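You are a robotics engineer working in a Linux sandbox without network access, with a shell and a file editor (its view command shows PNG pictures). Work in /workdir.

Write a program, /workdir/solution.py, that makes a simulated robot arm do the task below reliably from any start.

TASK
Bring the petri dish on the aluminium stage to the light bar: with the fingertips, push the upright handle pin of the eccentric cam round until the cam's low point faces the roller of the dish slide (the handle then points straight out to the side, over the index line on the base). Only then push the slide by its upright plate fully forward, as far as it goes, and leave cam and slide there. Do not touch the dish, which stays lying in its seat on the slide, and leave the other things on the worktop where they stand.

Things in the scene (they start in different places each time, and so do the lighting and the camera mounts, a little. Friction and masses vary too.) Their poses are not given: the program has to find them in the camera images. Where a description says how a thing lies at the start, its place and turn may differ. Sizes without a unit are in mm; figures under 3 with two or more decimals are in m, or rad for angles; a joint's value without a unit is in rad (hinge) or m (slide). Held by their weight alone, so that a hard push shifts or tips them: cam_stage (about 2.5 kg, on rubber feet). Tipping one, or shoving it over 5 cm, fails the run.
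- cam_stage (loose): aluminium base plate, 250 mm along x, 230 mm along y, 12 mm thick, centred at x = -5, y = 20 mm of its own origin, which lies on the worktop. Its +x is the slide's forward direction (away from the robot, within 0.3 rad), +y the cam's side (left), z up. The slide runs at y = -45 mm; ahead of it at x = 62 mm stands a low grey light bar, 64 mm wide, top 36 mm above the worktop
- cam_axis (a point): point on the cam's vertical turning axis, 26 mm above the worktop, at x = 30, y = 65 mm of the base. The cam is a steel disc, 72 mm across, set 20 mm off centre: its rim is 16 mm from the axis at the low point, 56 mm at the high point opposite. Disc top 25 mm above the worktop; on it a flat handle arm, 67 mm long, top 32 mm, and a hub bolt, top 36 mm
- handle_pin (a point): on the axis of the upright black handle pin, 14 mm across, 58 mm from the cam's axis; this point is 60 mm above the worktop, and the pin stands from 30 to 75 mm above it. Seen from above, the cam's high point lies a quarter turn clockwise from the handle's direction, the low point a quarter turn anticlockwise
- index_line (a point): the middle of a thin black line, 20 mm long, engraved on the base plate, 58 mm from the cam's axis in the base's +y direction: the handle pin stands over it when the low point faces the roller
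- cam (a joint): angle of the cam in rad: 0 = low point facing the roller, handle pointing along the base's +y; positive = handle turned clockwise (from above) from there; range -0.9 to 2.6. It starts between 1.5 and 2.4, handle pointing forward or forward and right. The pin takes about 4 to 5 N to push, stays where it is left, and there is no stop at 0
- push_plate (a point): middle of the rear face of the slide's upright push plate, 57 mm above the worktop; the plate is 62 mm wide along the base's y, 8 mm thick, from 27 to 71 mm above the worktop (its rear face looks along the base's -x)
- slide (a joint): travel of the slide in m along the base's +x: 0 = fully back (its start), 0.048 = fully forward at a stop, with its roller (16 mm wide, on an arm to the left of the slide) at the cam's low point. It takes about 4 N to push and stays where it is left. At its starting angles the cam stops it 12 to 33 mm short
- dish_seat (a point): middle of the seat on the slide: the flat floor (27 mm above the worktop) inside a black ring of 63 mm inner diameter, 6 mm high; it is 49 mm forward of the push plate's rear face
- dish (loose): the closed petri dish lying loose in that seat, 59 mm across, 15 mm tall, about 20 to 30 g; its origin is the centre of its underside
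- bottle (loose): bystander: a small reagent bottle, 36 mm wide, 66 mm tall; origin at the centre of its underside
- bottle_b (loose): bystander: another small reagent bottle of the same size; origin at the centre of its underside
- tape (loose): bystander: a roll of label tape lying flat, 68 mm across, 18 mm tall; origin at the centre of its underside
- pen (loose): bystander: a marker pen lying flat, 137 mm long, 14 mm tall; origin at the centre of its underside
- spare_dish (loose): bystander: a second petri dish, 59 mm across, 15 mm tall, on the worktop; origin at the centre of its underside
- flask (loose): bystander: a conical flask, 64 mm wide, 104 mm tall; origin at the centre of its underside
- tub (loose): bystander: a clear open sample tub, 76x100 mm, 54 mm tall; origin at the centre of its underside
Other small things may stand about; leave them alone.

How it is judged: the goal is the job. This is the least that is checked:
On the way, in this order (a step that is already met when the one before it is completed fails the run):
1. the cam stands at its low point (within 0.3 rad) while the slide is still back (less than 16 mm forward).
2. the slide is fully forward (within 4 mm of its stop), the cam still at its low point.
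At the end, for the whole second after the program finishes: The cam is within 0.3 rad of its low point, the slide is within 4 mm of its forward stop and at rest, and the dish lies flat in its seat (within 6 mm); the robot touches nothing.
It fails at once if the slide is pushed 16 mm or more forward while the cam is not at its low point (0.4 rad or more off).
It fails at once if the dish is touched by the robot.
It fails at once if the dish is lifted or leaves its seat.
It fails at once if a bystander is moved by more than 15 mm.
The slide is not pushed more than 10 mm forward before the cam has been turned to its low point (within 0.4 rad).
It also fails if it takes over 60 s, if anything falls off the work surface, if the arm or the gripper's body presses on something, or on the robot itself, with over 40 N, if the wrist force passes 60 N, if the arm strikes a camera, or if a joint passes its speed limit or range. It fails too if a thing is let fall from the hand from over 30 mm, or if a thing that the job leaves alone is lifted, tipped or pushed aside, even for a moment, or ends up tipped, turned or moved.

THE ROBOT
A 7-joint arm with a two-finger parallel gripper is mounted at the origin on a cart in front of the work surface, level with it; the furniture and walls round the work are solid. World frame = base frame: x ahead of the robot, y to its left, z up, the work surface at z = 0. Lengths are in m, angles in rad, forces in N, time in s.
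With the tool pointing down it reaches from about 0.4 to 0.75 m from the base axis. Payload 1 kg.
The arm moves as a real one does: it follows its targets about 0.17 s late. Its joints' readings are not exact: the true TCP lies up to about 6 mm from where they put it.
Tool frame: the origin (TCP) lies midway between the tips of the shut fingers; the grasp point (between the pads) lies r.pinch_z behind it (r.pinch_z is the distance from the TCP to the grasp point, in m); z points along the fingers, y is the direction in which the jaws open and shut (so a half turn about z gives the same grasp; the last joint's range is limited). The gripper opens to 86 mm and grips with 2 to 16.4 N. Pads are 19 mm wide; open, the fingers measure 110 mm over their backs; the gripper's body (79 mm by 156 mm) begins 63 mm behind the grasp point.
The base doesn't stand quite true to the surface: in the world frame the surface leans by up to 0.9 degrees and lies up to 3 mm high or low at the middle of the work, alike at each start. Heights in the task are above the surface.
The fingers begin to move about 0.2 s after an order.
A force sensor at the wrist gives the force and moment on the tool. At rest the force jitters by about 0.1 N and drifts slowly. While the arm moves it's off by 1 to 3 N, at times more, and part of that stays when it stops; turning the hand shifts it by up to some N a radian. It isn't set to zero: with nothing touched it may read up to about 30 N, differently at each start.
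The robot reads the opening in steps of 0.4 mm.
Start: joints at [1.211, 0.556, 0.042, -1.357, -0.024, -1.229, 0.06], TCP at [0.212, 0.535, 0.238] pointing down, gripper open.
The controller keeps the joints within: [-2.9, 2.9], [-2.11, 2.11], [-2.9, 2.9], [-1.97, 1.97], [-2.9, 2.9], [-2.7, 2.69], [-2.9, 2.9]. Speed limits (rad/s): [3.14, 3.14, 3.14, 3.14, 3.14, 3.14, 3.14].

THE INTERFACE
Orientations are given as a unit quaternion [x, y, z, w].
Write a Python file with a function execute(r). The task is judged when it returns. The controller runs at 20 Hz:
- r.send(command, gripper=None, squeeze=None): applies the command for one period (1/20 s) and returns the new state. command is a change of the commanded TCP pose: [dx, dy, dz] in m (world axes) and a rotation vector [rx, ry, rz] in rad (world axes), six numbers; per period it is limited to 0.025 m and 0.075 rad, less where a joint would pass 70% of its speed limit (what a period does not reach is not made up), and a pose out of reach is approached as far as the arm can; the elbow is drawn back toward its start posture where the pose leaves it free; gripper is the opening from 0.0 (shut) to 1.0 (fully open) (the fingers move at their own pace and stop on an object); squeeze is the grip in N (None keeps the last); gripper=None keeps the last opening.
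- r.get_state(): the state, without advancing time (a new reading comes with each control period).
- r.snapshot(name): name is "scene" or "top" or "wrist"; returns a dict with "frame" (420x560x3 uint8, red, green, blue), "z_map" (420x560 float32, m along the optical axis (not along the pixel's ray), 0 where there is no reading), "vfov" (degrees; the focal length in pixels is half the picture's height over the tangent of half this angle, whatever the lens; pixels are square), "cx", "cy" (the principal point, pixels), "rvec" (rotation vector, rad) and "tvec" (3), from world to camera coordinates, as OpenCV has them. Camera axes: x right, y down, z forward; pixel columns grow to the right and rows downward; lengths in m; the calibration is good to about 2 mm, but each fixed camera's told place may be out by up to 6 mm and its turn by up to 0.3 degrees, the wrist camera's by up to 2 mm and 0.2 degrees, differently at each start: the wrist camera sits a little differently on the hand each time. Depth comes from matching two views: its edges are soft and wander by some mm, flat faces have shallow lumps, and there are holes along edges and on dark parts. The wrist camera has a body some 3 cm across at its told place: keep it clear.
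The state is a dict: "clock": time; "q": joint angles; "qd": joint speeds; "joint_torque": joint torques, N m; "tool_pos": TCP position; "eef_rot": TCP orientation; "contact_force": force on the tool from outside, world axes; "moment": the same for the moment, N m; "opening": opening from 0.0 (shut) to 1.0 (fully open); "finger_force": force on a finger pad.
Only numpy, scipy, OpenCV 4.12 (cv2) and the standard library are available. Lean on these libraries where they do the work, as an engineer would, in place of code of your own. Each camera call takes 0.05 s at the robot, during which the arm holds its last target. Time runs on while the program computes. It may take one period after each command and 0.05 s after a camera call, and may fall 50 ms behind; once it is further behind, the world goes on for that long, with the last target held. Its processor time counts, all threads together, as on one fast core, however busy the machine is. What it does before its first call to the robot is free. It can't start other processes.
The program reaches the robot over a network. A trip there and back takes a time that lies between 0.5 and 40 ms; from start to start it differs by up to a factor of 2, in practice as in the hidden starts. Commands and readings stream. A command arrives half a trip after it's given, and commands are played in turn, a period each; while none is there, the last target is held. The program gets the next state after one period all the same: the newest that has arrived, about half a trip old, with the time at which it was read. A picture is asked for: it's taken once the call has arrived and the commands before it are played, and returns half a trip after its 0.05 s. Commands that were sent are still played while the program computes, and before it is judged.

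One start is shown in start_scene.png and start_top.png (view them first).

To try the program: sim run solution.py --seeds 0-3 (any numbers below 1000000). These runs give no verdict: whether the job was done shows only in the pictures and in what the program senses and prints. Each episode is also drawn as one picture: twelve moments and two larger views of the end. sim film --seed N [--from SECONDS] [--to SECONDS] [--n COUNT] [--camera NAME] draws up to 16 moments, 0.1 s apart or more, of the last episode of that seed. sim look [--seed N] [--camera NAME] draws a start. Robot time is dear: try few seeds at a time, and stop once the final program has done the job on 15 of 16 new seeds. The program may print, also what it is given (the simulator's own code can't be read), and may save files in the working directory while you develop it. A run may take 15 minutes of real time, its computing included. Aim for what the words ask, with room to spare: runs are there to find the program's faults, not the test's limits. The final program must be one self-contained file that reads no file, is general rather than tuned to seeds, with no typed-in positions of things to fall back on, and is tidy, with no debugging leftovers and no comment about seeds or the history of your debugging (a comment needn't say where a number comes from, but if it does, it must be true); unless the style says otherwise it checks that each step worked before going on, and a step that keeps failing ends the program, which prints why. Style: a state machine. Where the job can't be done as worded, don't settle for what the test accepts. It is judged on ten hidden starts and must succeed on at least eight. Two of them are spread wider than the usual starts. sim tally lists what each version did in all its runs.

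View /workdir/start_scene.png

View /workdir/start_top.png

```bash
cd /workdir; ls -la; sim --help; sim run --help; sim look --help; nproc; python3 -c "import matplotlib; print(matplotlib.__version__)"
```

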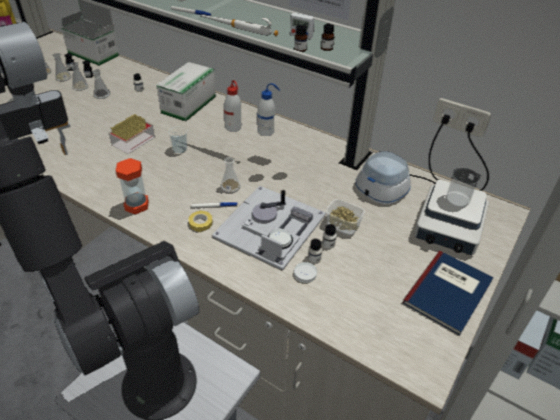

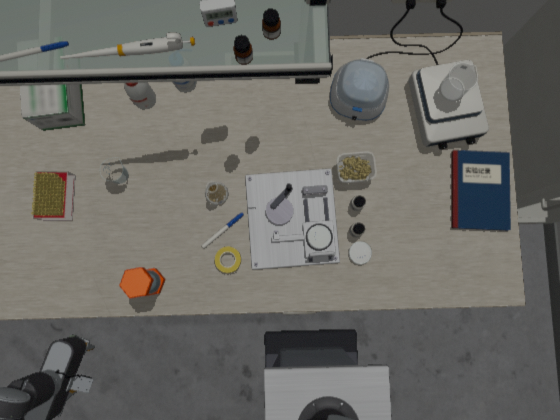

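```text
total 688
drwxr-xr-x  3 agent agent   4096 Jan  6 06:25 .
drwxr-xr-x 23 root  root    4096 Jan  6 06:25 ..
drwxr-xr-x  2 agent agent   4096 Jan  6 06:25 pics
-rw-r--r--  1 agent agent 404400 Jan  1  1970 start_scene.png
-rw-r--r--  1 agent agent 285497 Jan  1  1970 start_top.png
usage: sim [-h] {run,look,film,tally} ...

positional arguments:
  {run,look,film,tally}

options:
  -h, --help            show this help message and exit
usage: sim run [-h] [--seeds SEEDS] [--film] program

positional arguments:
  program

options:
  -h, --help     show this help message and exit
  --seeds SEEDS
  --film
usage: sim look [-h] [--seed SEED] [--camera CAMERA]

options:
  -h, --help       show this help message and exit
  --seed SEED
  --camera CAMERA
4
Traceback (most recent call last):
  File "<string>", line 1, in <module>
    import matplotlib; print(matplotlib.__version__)
    ^^^^^^^^^^^^^^^^^
ModuleNotFoundError: No module named 'matplotlib'
```

```bash
cd /workdir; mkdir -p dev data; cat > dev/grab.py <<'E'
import pickle, numpy as np, time
def execute(r):
    d={n:r.snapshot(n) for n in ("scene","top","wrist")}
    d['state']=r.get_state()
    print(d['state'], r.pinch_z, [a for a in dir(r) if not a.startswith('_')])
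    for n in ("scene","top","wrist"):
        print(n,{k:v for k,v in d[n].items() if k not in('frame','z_map')})
    pickle.dump(d,open('/workdir/data/g%d.pkl'%int(time.time()*10),'wb'))
E
time sim run dev/grab.py --seeds 0-3; ls data pics; sim film --help
```

```text
seed 0: ran (1.45 s)
  peaks (forces smoothed over 0.04 s; joint_speed as a share of its limit): {'wrist_N': 0.16, 'joint_speed': 0.0}
  printed:
    {'clock': 0.15, 'q': array([ 1.21072218,  0.55578475,  0.04370186, -1.36542415, -0.0215104 ,
           -1.22918808,  0.06029274]), 'qd': array([-2.40519414e-03, -1.39407003e-03, -2.59594899e-03, -1.59487742e-03,
            7.52996804e-05,  5.47000202e-04, -1.09401395e-03]), 'joint_torque': array([ 1.14670413e-01, -4.02902068e+01, -1.70041704e+00,  9.00160863e+00,
           -6.65187305e-01, -4.44309325e-02, -1.59975345e-02]), 'tool_pos': array([0.20901747, 0.53187351, 0.23551268]), 'eef_rot': array([ 0.82675161,  0.56255009, -0.0041463 ,  0.00140534]), 'contact_force': array([  6.07976555,  12.13260896, -20.26253233]), 'moment': array([ 0.29789042, -0.36435942, -0.12686496]), 'finger_force': 0.0, 'opening': 0.9988543371522095} 0.0115 ['Unreachable', 'get_state', 'pinch_z', 'send', 'snapshot']
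    scene {'vfov': 44.941476609081604, 'cx': 268.8885467991008, 'cy': 202.58863732823184, 'rvec': array([ 2.0597751 , -1.13293645,  0.46661057]), 'tvec': array([-0.21948492,  0.38384126,  1.10362502])}
    top {'vfov': 43.7682503179791, 'cx': 278.5016996495475, 'cy': 206.74253483578215, 'rvec': array([ 2.14474482, -2.13999066,  0.15145168]), 'tvec': array([0.11398647, 0.56672675, 1.29759981])}
    wrist {'vfov': 48.6123041997788, 'cx': 279.46984141321246, 'cy': 205.9615796007958, 'rvec': array([-2.79994979,  0.53259138,  0.08278753]), 'tvec': array([-4.18252190e-04,  5.08946992e-01,  5.52298186e-01])}
seed 1: ran (1.45 s)
  peaks (forces smoothed over 0.04 s; joint_speed as a share of its limit): {'wrist_N': 0.16, 'joint_speed': 0.0}
  printed:
    {'clock': 0.15, 'q': array([ 1.21072016,  0.55582026,  0.04369608, -1.36542465, -0.02153486,
           -1.22917506,  0.06028141]), 'qd': array([-0.00129188, -0.00223986, -0.00058985, -0.00133595, -0.00032439,
            0.00159485, -0.00023017]), 'joint_torque': array([-2.10563532e-02, -4.02016576e+01, -1.69220790e+00,  8.93614462e+00,
           -7.25672417e-01, -1.62567437e-02,  4.84763860e-02]), 'tool_pos': array([0.20902862, 0.53187181, 0.23549354]), 'eef_rot': array([ 0.82674804,  0.56255529, -0.00414796,  0.00142204]), 'contact_force': array([  1.61799089, -11.37229299,  -5.14853146]), 'moment': array([-0.13477141,  0.06198847, -0.1451196 ]), 'finger_force': 0.0, 'opening': 0.9988543371522095} 0.0115 ['Unreachable', 'get_state', 'pinch_z', 'send', 'snapshot']
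    scene {'vfov': 44.941476609081604, 'cx': 268.8885467991008, 'cy': 202.58863732823184, 'rvec': array([ 2.06991617, -1.10455558,  0.48676224]), 'tvec': array([-0.22681565,  0.40477935,  1.08390095])}
    top {'vfov': 43.7682503179791, 'cx': 278.5016996495475, 'cy': 206.74253483578215, 'rvec': array([ 2.13615553, -2.1780081 ,  0.12968036]), 'tvec': array([0.10835052, 0.5316382 , 1.30719721])}
    wrist {'vfov': 48.6123041997788, 'cx': 279.46984141321246, 'cy': 205.9615796007958, 'rvec': array([-2.79994979,  0.53259138,  0.08278753]), 'tvec': array([-4.18453343e-04,  5.08946813e-01,  5.52298806e-01])}
seed 2: ran (1.45 s)
  peaks (forces smoothed over 0.04 s; joint_speed as a share of its limit): {'wrist_N': 0.16, 'joint_speed': 0.0}
  printed:
    {'clock': 0.15, 'q': array([ 1.21071782,  0.55579741,  0.04369288, -1.36543724, -0.02154044,
           -1.2291525 ,  0.06029192]), 'qd': array([-1.56409895e-03, -6.84143284e-04, -2.25566779e-03, -4.62808327e-04,
            3.48498542e-05,  4.40752893e-04,  1.02028247e-03]), 'joint_torque': array([ 4.70980835e-02, -4.03188515e+01, -1.62474096e+00,  8.89280076e+00,
           -6.28363737e-01, -1.16122687e-02, -2.35782455e-02]), 'tool_pos': array([0.20903361, 0.5318726 , 0.23550282]), 'eef_rot': array([ 0.82675188,  0.56254978, -0.00413261,  0.00141516]), 'contact_force': array([ -0.76126128,  -4.48721762, -17.40355868]), 'moment': array([ 0.15933352,  0.25030068, -0.06836828]), 'finger_force': 0.0, 'opening': 0.9988543371522095} 0.0115 ['Unreachable', 'get_state', 'pinch_z', 'send', 'snapshot']
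    scene {'vfov': 44.941476609081604, 'cx': 268.8885467991008, 'cy': 202.58863732823184, 'rvec': array([ 2.08075133, -1.10262315,  0.4869183 ]), 'tvec': array([-0.23382671,  0.38036456,  1.11139393])}
    top {'vfov': 43.7682503179791, 'cx': 278.5016996495475, 'cy': 206.74253483578215, 'rvec': array([ 2.10883002, -2.17354175,  0.13965249]), 'tvec': array([0.11968279, 0.54751654, 1.32544036])}
    wrist {'vfov': 48.6123041997788, 'cx': 279.46984141321246, 'cy': 205.9615796007958, 'rvec': array([-2.79994979,  0.53259138,  0.08278753]), 'tvec': array([-4.18851440e-04,  5.08945927e-01,  5.52299426e-01])}
seed 3: ran (1.45 s)
  peaks (forces smoothed over 0.04 s; joint_speed as a share of its limit): {'wrist_N': 0.16, 'joint_speed': 0.0}
  printed:
    {'clock': 0.15, 'q': array([ 1.21072842,  0.55583601,  0.0437016 , -1.36544188, -0.02150491,
           -1.22918054,  0.06028979]), 'qd': array([-0.00092982, -0.00107082, -0.00146718, -0.00076781, -0.00011872,
            0.0020695 ,  0.00044397]), 'joint_torque': array([-2.18723633e-02, -4.02999929e+01, -1.78853004e+00,  8.93761116e+00,
           -6.71481834e-01, -1.39689618e-01, -7.91921568e-02]), 'tool_pos': array([0.20901007, 0.53186797, 0.23547734]), 'eef_rot': array([ 0.82674942,  0.56255307, -0.00417286,  0.00142117]), 'contact_force': array([ 5.37532345, -0.08222387,  0.40961408]), 'moment': array([ 0.00285225, -0.0632679 , -0.03916733]), 'finger_force': 0.0, 'opening': 0.9988543371522095} 0.0115 ['Unreachable', 'get_state', 'pinch_z', 'send', 'snapshot']
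    scene {'vfov': 44.941476609081604, 'cx': 268.8885467991008, 'cy': 202.58863732823184, 'rvec': array([ 2.09985302, -1.05907765,  0.49499304]), 'tvec': array([-0.23210743,  0.39005612,  1.10419962])}
    top {'vfov': 43.7682503179791, 'cx': 278.5016996495475, 'cy': 206.74253483578215, 'rvec': array([ 2.13489607, -2.16321642,  0.12749693]), 'tvec': array([0.1097036 , 0.54634399, 1.32567524])}
    wrist {'vfov': 48.6123041997788, 'cx': 279.46984141321246, 'cy': 205.9615796007958, 'rvec': array([-2.79994979,  0.53259138,  0.08278753]), 'tvec': array([-4.18433659e-04,  5.08946596e-01,  5.52298483e-01])}
4 run
data:
g17992167902.pkl
g17992167903.pkl
g17992167904.pkl
g17992167907.pkl

pics:
usage: sim film [-h] [--seed SEED] [--from START] [--to STOP] [--n N]
                [--camera CAMERA]

options:
  -h, --help       show this help message and exit
  --seed SEED
  --from START
  --to STOP
  --n N
  --camera CAMERA

real	0m21.639s
user	0m0.053s
sys	0m0.028s
```

```bash
cd /workdir; cat > dev/v.py <<'E'
import pickle,glob,cv2,numpy as np
from scipy.spatial.transform import Rotation as R
rows=[]
def cloud(s):
    f=210/np.tan(np.radians(s['vfov'])/2)
    v,u=np.mgrid[:420,:560]; z=s['z_map']
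    P=np.stack([(u-s['cx'])/f*z,(v-s['cy'])/f*z,z],-1)
    return (P-s['tvec'])@R.from_rotvec(s['rvec']).as_matrix()
for fn in sorted(glob.glob('data/g*.pkl')):
    d=pickle.load(open(fn,'rb'))
    s=d['top']; W=cloud(s)
    h=cv2.applyColorMap(np.clip((W[...,2]+.01)/.09*255,0,255).astype(np.uint8),cv2.COLORMAP_TURBO); h[s['z_map']==0]=0
    c=lambda a:cv2.resize(a[110:330,170:410],None,fx=2,fy=2,interpolation=cv2.INTER_CUBIC)
    rows.append(np.vstack([c(s['frame'][...,::-1]),c(h)]))
cv2.imwrite('pics/a.png',np.hstack(rows))
w=d['wrist']; cv2.imwrite('pics/w.png',w['frame'][...,::-1])
Rc=R.from_rotvec(w['rvec']).as_matrix(); C=-Rc.T@w['tvec']; Rt=R.from_quat(d['state']['eef_rot']).as_matrix()
print(Rt, Rt.T@(C-d['state']['tool_pos']), Rt.T@Rc.T)
E
python3 dev/v.py
```

View /workdir/pics/a.png

View /workdir/pics/w.png

```text
[[ 0.36703325  0.93019272 -0.00530086]
 [ 0.930169   -0.36706404 -0.00704482]
 [-0.00849879 -0.00234501 -0.99996113]] [ 0.07520255  0.00207744 -0.14502951] [[-4.40103757e-04 -9.58972151e-01 -2.83499946e-01]
 [ 9.99999903e-01 -4.12379554e-04 -1.57471656e-04]
 [ 3.41013513e-05 -2.83499988e-01  9.58972239e-01]]
```

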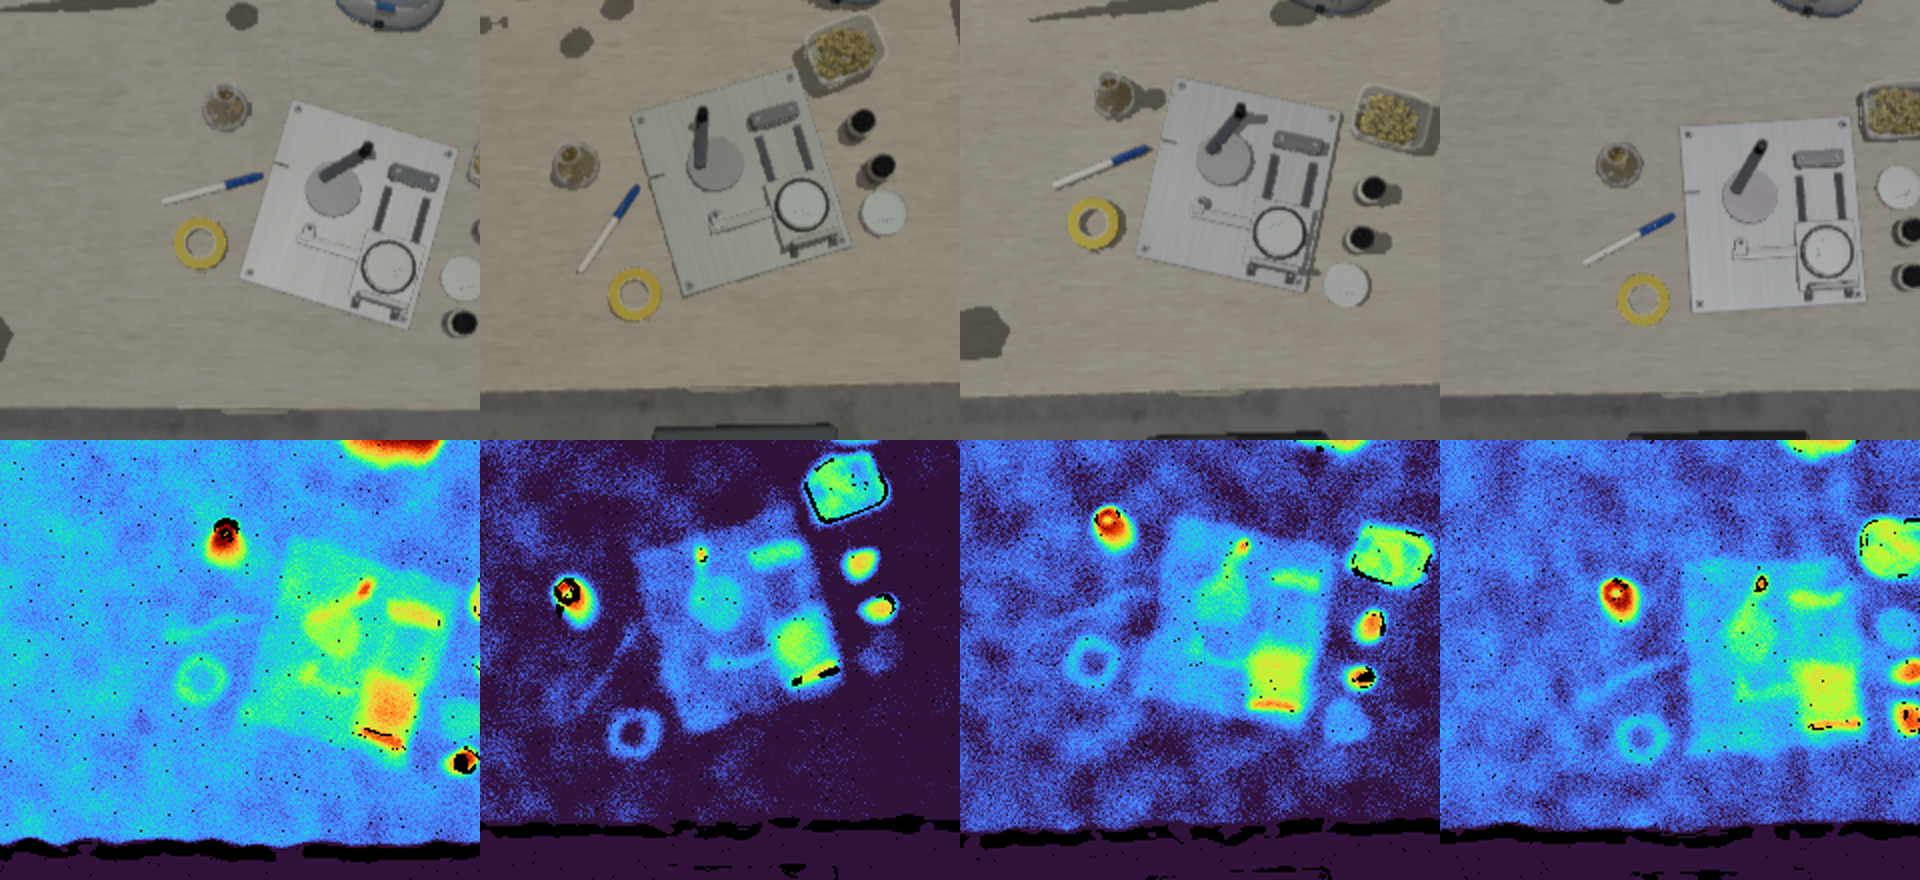

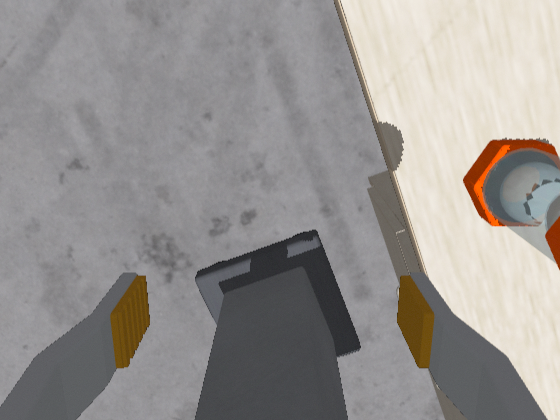

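```bash
cd /workdir; cat > dev/v2.py <<'E'
import pickle,glob,cv2,numpy as np
from scipy.spatial.transform import Rotation as R
def cloud(s):
    f=210/np.tan(np.radians(s['vfov'])/2)
    v,u=np.mgrid[:420,:560]; z=s['z_map']
    P=np.stack([(u-s['cx'])/f*z,(v-s['cy'])/f*z,z],-1)
    return (P-s['tvec'])@R.from_rotvec(s['rvec']).as_matrix()
d=pickle.load(open(sorted(glob.glob('data/g*.pkl'))[3],'rb'))
W=cloud(d['wrist'])
for uv in [(270,400),(270,300),(250,255),(100,100),(540,200),(120,320),(415,320)]: print(uv,W[uv[1],uv[0]],d['wrist']['z_map'][uv[1],uv[0]])
im=np.zeros((900,700))-1
for n in('top','scene','wrist'):
    s=d[n];print(n,-R.from_rotvec(s['rvec']).as_matrix().T@s['tvec'])
    P=cloud(s)[s['z_map']>0]
    i=((0.9-P[:,1])*500).astype(int);j=((P[:,0]+.2)*500).astype(int);m=(i>=0)&(i<900)&(j>=0)&(j<700)
    np.maximum.at(im,(i[m],j[m]),P[m,2])
im=cv2.dilate(im,np.ones((2,2)))
h=cv2.applyColorMap(np.clip((im+.05)/.55*255,0,255).astype(np.uint8),cv2.COLORMAP_TURBO)
for x in np.arange(0,1.2,.2): cv2.line(h,(int((x+.2)*500),0),(int((x+.2)*500),900),(255,255,255));cv2.putText(h,'%.1f'%x,(int((x+.2)*500),15),0,.5,(255,255,255))
for y in np.arange(-.8,.9,.2): cv2.line(h,(0,int((.9-y)*500)),(700,int((.9-y)*500)),(255,255,255));cv2.putText(h,'%.1f'%y,(0,int((.9-y)*500)),0,.5,(255,255,255))
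cv2.imwrite('pics/a.png',h)
E
python3 dev/v2.py
```

View /workdir/pics/a.png

```text
(270, 400) [ 0.03214686  0.12364258 -0.24981728] 0.7543088
(270, 300) [ 0.02863756  0.13364111 -0.56940846] 1.0576857
(250, 255) [-0.00649924  0.19370262 -0.72877275] 1.1977209
(100, 100) [-0.21024263  0.68801649 -0.80343283] 1.1577381
(540, 200) [0.35972367 0.46762215 0.10174635] 0.28921816
(120, 320) [0.17102614 0.55393215 0.26246071] 0.1327741
(415, 320) [0.24991793 0.5186775  0.25586962] 0.13998994
top [0.37150367 0.08840943 1.38640191]
scene [-0.32938092 -0.50584353  1.0300024 ]
wrist [0.23931311 0.6020782  0.37985721]
```

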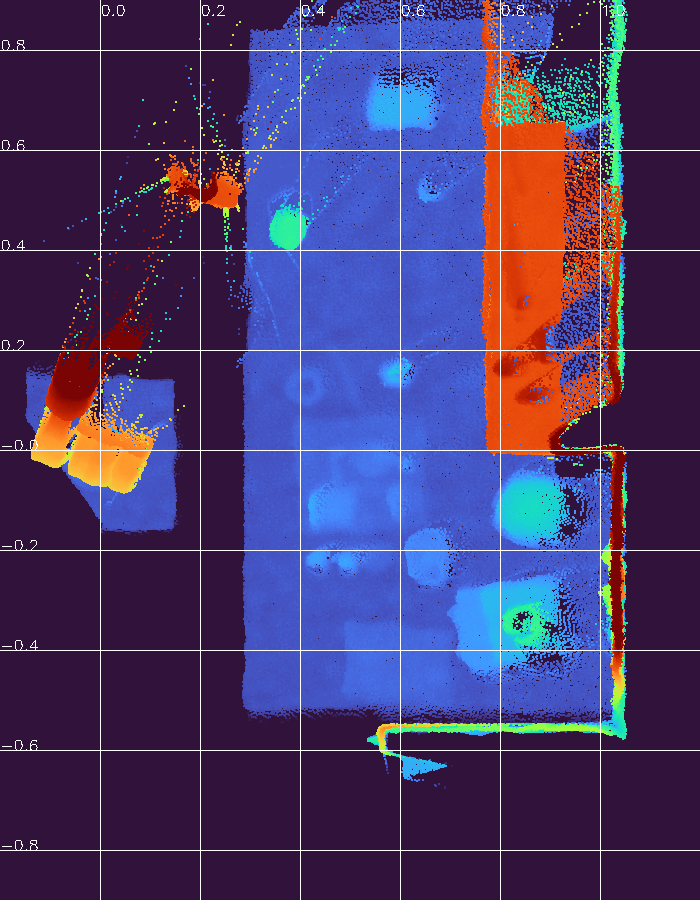

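```bash
cd /workdir; cat > dev/grab2.py <<'E'
import pickle, numpy as np, time
from scipy.spatial.transform import Rotation as R
def down(y): return R.from_euler('z',y)*R.from_euler('x',np.pi)
def execute(r):
    out={'top':r.snapshot('top'),'w':[]}
    log=[]
    def go(p,y,g,T):
        s=r.get_state(); dp=np.array(p)-s['tool_pos']; dr=(down(y)*R.from_quat(s['eef_rot']).inv()).as_rotvec()
        n=int(T*20); u=np.linspace(0,1,n+1); u=u*u*(3-2*u)
        for k in np.diff(u): log.append(r.send(np.r_[dp*k,dr*k],gripper=g))
        for _ in range(12): s=r.send(np.zeros(6)); log.append(s)
        print(p,y,s['tool_pos'].round(4),s['q'].round(2),s['contact_force'].round(1),(down(y)*R.from_quat(s['eef_rot']).inv()).as_rotvec().round(4))
        out['w'].append((r.snapshot('wrist'),s))
    go([.54,-.05,.25],0,1,3.5)
    go([.54,-.05,.25],0,0,1)
    go([.54,-.05,.16],0,0,1)
    out['scene']=r.snapshot('scene')
    go([.54,-.05,.16],1.57,0,2)
    out['scene2']=r.snapshot('scene')
    go([.54,-.05,.16],-2.0,0,4)
    out['log']=log
    pickle.dump(out,open('/workdir/data/h%d.pkl'%int(time.time()*10),'wb'))
E
sim run dev/grab2.py --seeds 1-2; ls pics
cat > dev/v3.py <<'E'
import pickle,glob,cv2,numpy as np
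from scipy.spatial.transform import Rotation as R
def cloud(s):
    f=210/np.tan(np.radians(s['vfov'])/2)
    v,u=np.mgrid[:420,:560]; z=s['z_map']
    P=np.stack([(u-s['cx'])/f*z,(v-s['cy'])/f*z,z],-1)
    return (P-s['tvec'])@R.from_rotvec(s['rvec']).as_matrix()
rows=[]
for fn in sorted(glob.glob('data/h*.pkl')):
    d=pickle.load(open(fn,'rb')); a=[];b=[]
    for i in (0,2,3):
        s=d['w'][i][0]; W=cloud(s)
        h=cv2.applyColorMap(np.clip((W[...,2]+.01)/.09*255,0,255).astype(np.uint8),cv2.COLORMAP_TURBO); h[s['z_map']==0]=0
        a.append(s['frame'][...,::-1]); b.append(h)
    rows+= [np.hstack(a),np.hstack(b)]
cv2.imwrite('pics/a.png',np.vstack(rows))
E
python3 dev/v3.py
```

View /workdir/pics/a.png

```text
seed 1: ran (16.21 s)
  peaks (forces smoothed over 0.04 s; joint_speed as a share of its limit): {'wrist_N': 0.85, 'joint_speed': 0.68}
  printed:
    [0.54, -0.05, 0.25] 0 [ 0.5438 -0.0469  0.2525] [ 0.08  0.54 -0.19 -1.38  0.1  -1.22 -0.12] [  1.1 -11.3  -5. ] [ 0.0026  0.0077 -0.0004]
    [0.54, -0.05, 0.25] 0 [ 0.539  -0.0501  0.2502] [ 0.02  0.51 -0.1  -1.42  0.05 -1.22 -0.09] [  1.  -11.1  -4.9] [-0.0004  0.0009  0.0005]
    [0.54, -0.05, 0.16] 0 [ 0.54   -0.0499  0.1596] [-0.01  0.59 -0.06 -1.55  0.04 -1.   -0.08] [  0.9 -11.5  -4.9] [-0.0004 -0.0006 -0.0003]
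    [0.54, -0.05, 0.16] 1.57 [ 0.5399 -0.0501  0.1615] [-0.18  0.54  0.2  -1.63 -0.12 -0.99 -1.52] [  2.  -11.4  -5. ] [-0.0007  0.0017 -0.0003]
    [0.54, -0.05, 0.16] -2.0 [ 0.5156 -0.0317  0.1699] [-0.72  1.77  2.71 -1.97 -1.22 -2.69 -2.9 ] [ 1.  -9.9 -5.3] [0.002  0.0093 0.0559]
seed 2: ran (16.21 s)
  peaks (forces smoothed over 0.04 s; joint_speed as a share of its limit): {'wrist_N': 0.85, 'joint_speed': 0.68}
  printed:
    [0.54, -0.05, 0.25] 0 [ 0.5438 -0.0468  0.2525] [ 0.08  0.54 -0.19 -1.38  0.1  -1.22 -0.12] [ -1.   -4.7 -16.9] [ 0.0026  0.0078 -0.0004]
    [0.54, -0.05, 0.25] 0 [ 0.539  -0.0501  0.2502] [ 0.02  0.51 -0.1  -1.42  0.05 -1.22 -0.09] [ -0.7  -4.7 -17.1] [-0.0003  0.0009  0.0005]
    [0.54, -0.05, 0.16] 0 [ 0.54   -0.0499  0.1596] [-0.01  0.59 -0.06 -1.55  0.04 -1.   -0.08] [ -1.   -4.6 -17.2] [-0.0004 -0.0007 -0.0003]
    [0.54, -0.05, 0.16] 1.57 [ 0.5399 -0.0501  0.1615] [-0.18  0.54  0.2  -1.63 -0.12 -0.99 -1.52] [ -0.6  -4.4 -17.5] [-0.0007  0.0017 -0.0003]
    [0.54, -0.05, 0.16] -2.0 [ 0.5156 -0.0317  0.1699] [-0.72  1.77  2.71 -1.97 -1.22 -2.69 -2.9 ] [ -1.   -4.1 -17.5] [0.002  0.0094 0.0559]
seed 1 drawn, picture: /workdir/pics/film_6_1.png
seed 2 drawn, picture: /workdir/pics/film_6_2.png
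2 run
a.png
film_6_1.png
film_6_2.png
w.png
```

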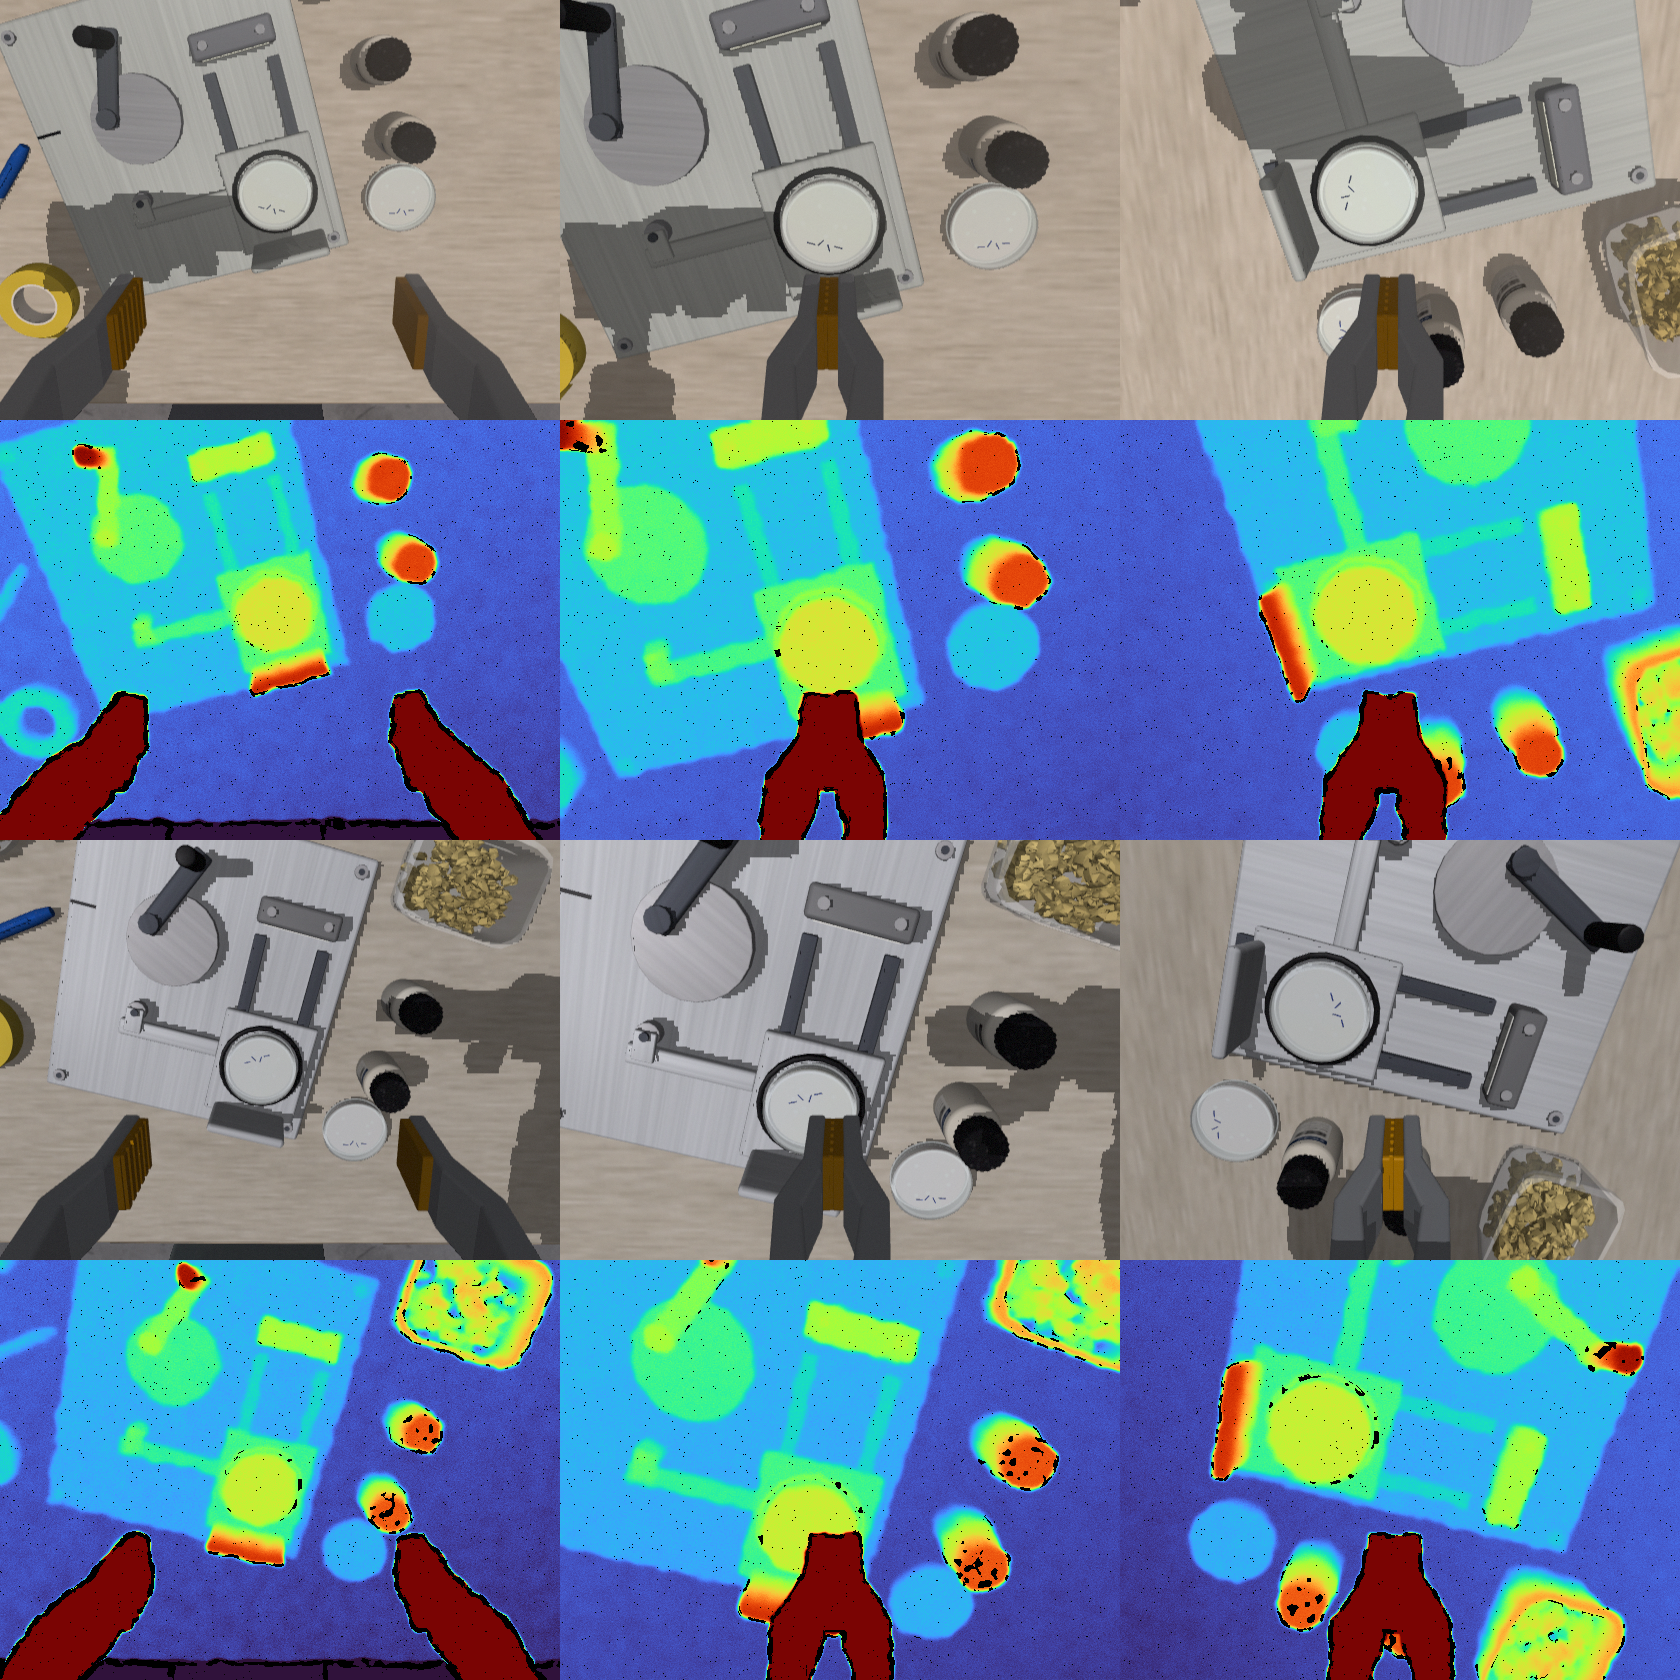

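```bash
cd /workdir; cat > dev/v4.py <<'E'
import pickle,glob,cv2,numpy as np
from scipy.spatial.transform import Rotation as R
np.set_printoptions(precision=1,suppress=True,linewidth=200)
def cloud(s):
    f=210/np.tan(np.radians(s['vfov'])/2)
    v,u=np.mgrid[:420,:560]; z=s['z_map']
    P=np.stack([(u-s['cx'])/f*z,(v-s['cy'])/f*z,z],-1)
    return (P-s['tvec'])@R.from_rotvec(s['rvec']).as_matrix()
ims=[]
for fn in sorted(glob.glob('data/h*.pkl')):
    d=pickle.load(open(fn,'rb'))
    s,st=d['w'][1]
    T=(cloud(s)-st['tool_pos'])@R.from_quat(st['eef_rot']).as_matrix()*1000
    m=(s['z_map']>0)&(s['z_map']<.19)
    for v in range(270,420,8):
        u=np.nonzero(m[v])[0]
        if len(u): print(v,u[0],u[-1],T[v,u[0]],T[v,u[-1]],T[v,(u[0]*3+u[-1])//4],T[v,(u[0]+u[-1])//2])
    ims.append(cv2.resize(s['frame'][250:,190:360,::-1],None,fx=4,fy=4,interpolation=cv2.INTER_CUBIC))
    print([ (l['clock'],(l['tool_pos']*1000).round(1).tolist()) for l in d['log'][112:146:2]])
ims.append(cv2.resize(d['scene2']['frame'][100:270,200:370,::-1],None,fx=4,fy=4,interpolation=cv2.INTER_CUBIC))
cv2.imwrite('pics/a.png',np.hstack(ims))
E
python3 dev/v4.py
```

View /workdir/pics/a.png

View /workdir/pics/film_6_2.png

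```text
278 248 292 [ 6.  -8.9  1.5] [5.6 6.3 2.3] [ 6.2 -5.1  1. ] [-4.6 -1.9 24. ]
286 242 293 [ -6.  -12.7  19.7] [-2.6  7.  12.9] [  9.3  -6.1 -11.2] [ 8.  -2.1 -8.7]
294 242 294 [ -0.8 -11.3   3. ] [  6.6   6.5 -11.4] [  8.8  -5.6 -15.8] [  8.   -1.6 -14.3]
302 242 294 [ -1.5 -10.9  -1.6] [  3.4   6.6 -10.7] [  8.5  -5.4 -20.3] [  9.2  -1.5 -21.5]
310 241 296 [ -1.5 -10.8  -7.1] [-11.7   8.1  11.2] [  9.4  -5.3 -26.7] [  9.   -1.4 -26. ]
318 240 298 [  5.3  -9.6 -24. ] [-7.7  8.3 -1.5] [  8.8  -5.2 -30. ] [  7.2  -1.1 -27.2]
326 234 301 [  3.5 -11.3 -25.3] [-7.   9.1 -7.9] [  8.7  -6.  -34.1] [  5.   -1.6 -28. ]
334 226 307 [  3.4 -13.2 -29.6] [  2.7   9.8 -28.4] [  9.4  -6.7 -39.2] [  2.7  -1.9 -28.4]
342 223 311 [  5.5 -13.1 -36.7] [  4.8  10.4 -35.7] [  9.2  -6.8 -42.4] [  0.2  -1.6 -28.5]
350 215 317 [-15.5 -19.8  -8.9] [-12.2  14.1 -13.9] [  9.4  -7.7 -46.2] [ -2.5  -2.  -28.5]
358 209 320 [-18.4 -21.8  -9.2] [  2.3  12.6 -39.3] [  9.   -8.4 -48.9] [ -5.6  -2.6 -27.7]
366 208 322 [ -8.1 -18.9 -28.1] [-14.1  15.2 -19.6] [  6.9  -8.5 -49.1] [-17.9  -2.8 -14.3]
374 207 323 [ -8.7 -18.8 -30.9] [ -9.9  14.6 -29.3] [  5.8  -8.4 -50.7] [-210.1  -12.3  242.8]
382 205 322 [ -9.5 -19.1 -33.4] [  0.7  12.5 -46.9] [  9.2  -8.1 -58. ] [-226.5  -14.7  252.4]
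390 206 322 [  4.9 -14.8 -55.3] [ -9.9  13.7 -36.3] [  8.1  -7.8 -59.3] [-235.3  -13.8  251.5]
398 203 322 [  0.4 -16.2 -52.3] [-25.3  15.4 -20.6] [  9.4  -8.  -63.5] [  75.2    2.  -145. ]
406 204 322 [ -7.9 -17.5 -45.1] [  1.6  11.6 -56.6] [  9.   -7.6 -65.4] [-421.8  -23.5  452.6]
414 204 323 [-14.1 -18.4 -40.7] [-16.5  14.  -37.9] [  9.1  -7.4 -67.8] [-424.2  -23.1  438.1]
[(5.75, [539.0, -50.1, 250.2]), (5.9, [538.9, -50.1, 250.2]), (6.0, [539.2, -50.1, 249.8]), (6.1, [539.3, -50.1, 247.5]), (6.2, [539.6, -50.2, 243.5]), (6.3, [540.1, -50.2, 233.9]), (6.4, [539.6, -50.0, 220.2]), (6.5, [539.6, -50.2, 206.5]), (6.6, [539.8, -50.3, 193.5]), (6.7, [539.8, -50.3, 181.4]), (6.8, [539.8, -50.3, 171.3]), (6.9, [539.8, -50.2, 164.4]), (7.0, [539.9, -50.0, 161.5]), (7.1, [540.3, -49.7, 160.8]), (7.2, [540.2, -49.6, 160.4]), (7.3, [540.1, -49.8, 160.0]), (7.4, [540.0, -49.9, 159.7])]
278 251 296 [-3.9 -9.3 22.5] [-4.5  8.5 23.8] [ 5.  -4.2  3.6] [ 2.1 -0.4  9.7]
286 251 297 [ 0.6 -8.3  6.4] [-1.3  8.4 10.1] [ 8.4 -3.7 -9.4] [ 7.5  0.2 -7.7]
294 249 299 [ 4.4 -8.  -7.3] [-7.   9.3 14.9] [  8.4  -3.8 -15.1] [  7.6   0.2 -13.5]
302 247 300 [ 2.  -8.7 -8.2] [-14.2  10.1  22. ] [  8.1  -3.9 -19.6] [  7.6  -0.  -18.6]
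310 245 301 [-2.1 -9.6 -6. ] [-5.3  9.4 -0.3] [  7.6  -4.  -23.6] [  7.5   0.  -23.2]
318 241 303 [ -7.  -11.3  -2.7] [-18.   11.1  16.3] [  8.3  -4.6 -29.2] [  7.3  -0.2 -27.6]
326 237 306 [-11.2 -12.9  -0.9] [  1.9   9.8 -22.8] [  8.1  -5.  -33.2] [  4.4  -0.5 -26.9]
334 235 313 [  4.9 -10.3 -32. ] [ -5.   12.5 -16. ] [  8.   -4.8 -36.9] [  1.8   0.4 -27. ]
342 229 316 [ -6.8 -13.8 -17.7] [  3.5  11.9 -33.7] [  7.4  -5.7 -39.7] [ -0.6  -0.2 -27.3]
350 222 320 [-15.5 -17.4  -9. ] [-11.3  14.9 -15.3] [  7.9  -6.4 -44. ] [ -3.4  -0.5 -27. ]
358 216 324 [  4.  -14.3 -41.8] [  1.7  13.7 -38.4] [  8.3  -6.8 -47.9] [ -6.   -0.8 -27.3]
366 214 328 [  7.  -13.7 -49.3] [ -7.8  16.  -28.6] [  7.9  -6.9 -50.6] [ -9.3  -0.6 -26.5]
374 213 328 [  6.8 -13.6 -52. ] [-14.   16.7 -23.7] [  7.5  -6.9 -53. ] [-211.4   -7.4  244.6]
382 212 329 [ -5.6 -16.2 -38.5] [-10.5  16.  -32.2] [  7.7  -6.7 -56.2] [-228.9   -7.8  255.5]
390 212 329 [-10.2 -16.7 -36. ] [  0.3  14.  -49.4] [  7.6  -6.5 -58.7] [-238.2   -7.8  255.2]
398 212 327 [-10.5 -16.4 -38.9] [  4.1  12.6 -56.9] [  8.8  -6.3 -62.8] [  75.2    2.  -145. ]
406 213 326 [  3.7 -12.7 -59.1] [  1.1  12.6 -56. ] [  7.9  -6.  -64.1] [-426.6  -14.5  458.4]
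414 208 328 [-54.7 -26.1   6.7] [  1.2  12.8 -58.6] [  7.8  -6.5 -66.3] [-425.4  -15.6  439.5]
[(5.75, [539.0, -50.1, 250.2]), (5.9, [539.0, -50.1, 250.2]), (6.0, [539.2, -50.2, 249.8]), (6.1, [539.3, -50.1, 247.5]), (6.2, [539.6, -50.2, 243.5]), (6.3, [540.1, -50.2, 233.9]), (6.4, [539.6, -50.0, 220.2]), (6.5, [539.6, -50.2, 206.5]), (6.6, [539.8, -50.3, 193.5]), (6.7, [539.8, -50.4, 181.4]), (6.8, [539.8, -50.3, 171.3]), (6.9, [539.7, -50.2, 164.4]), (7.0, [539.9, -50.0, 161.5]), (7.1, [540.2, -49.7, 160.8]), (7.2, [540.2, -49.6, 160.3]), (7.3, [540.1, -49.8, 160.0]), (7.4, [540.0, -49.9, 159.7])]
```

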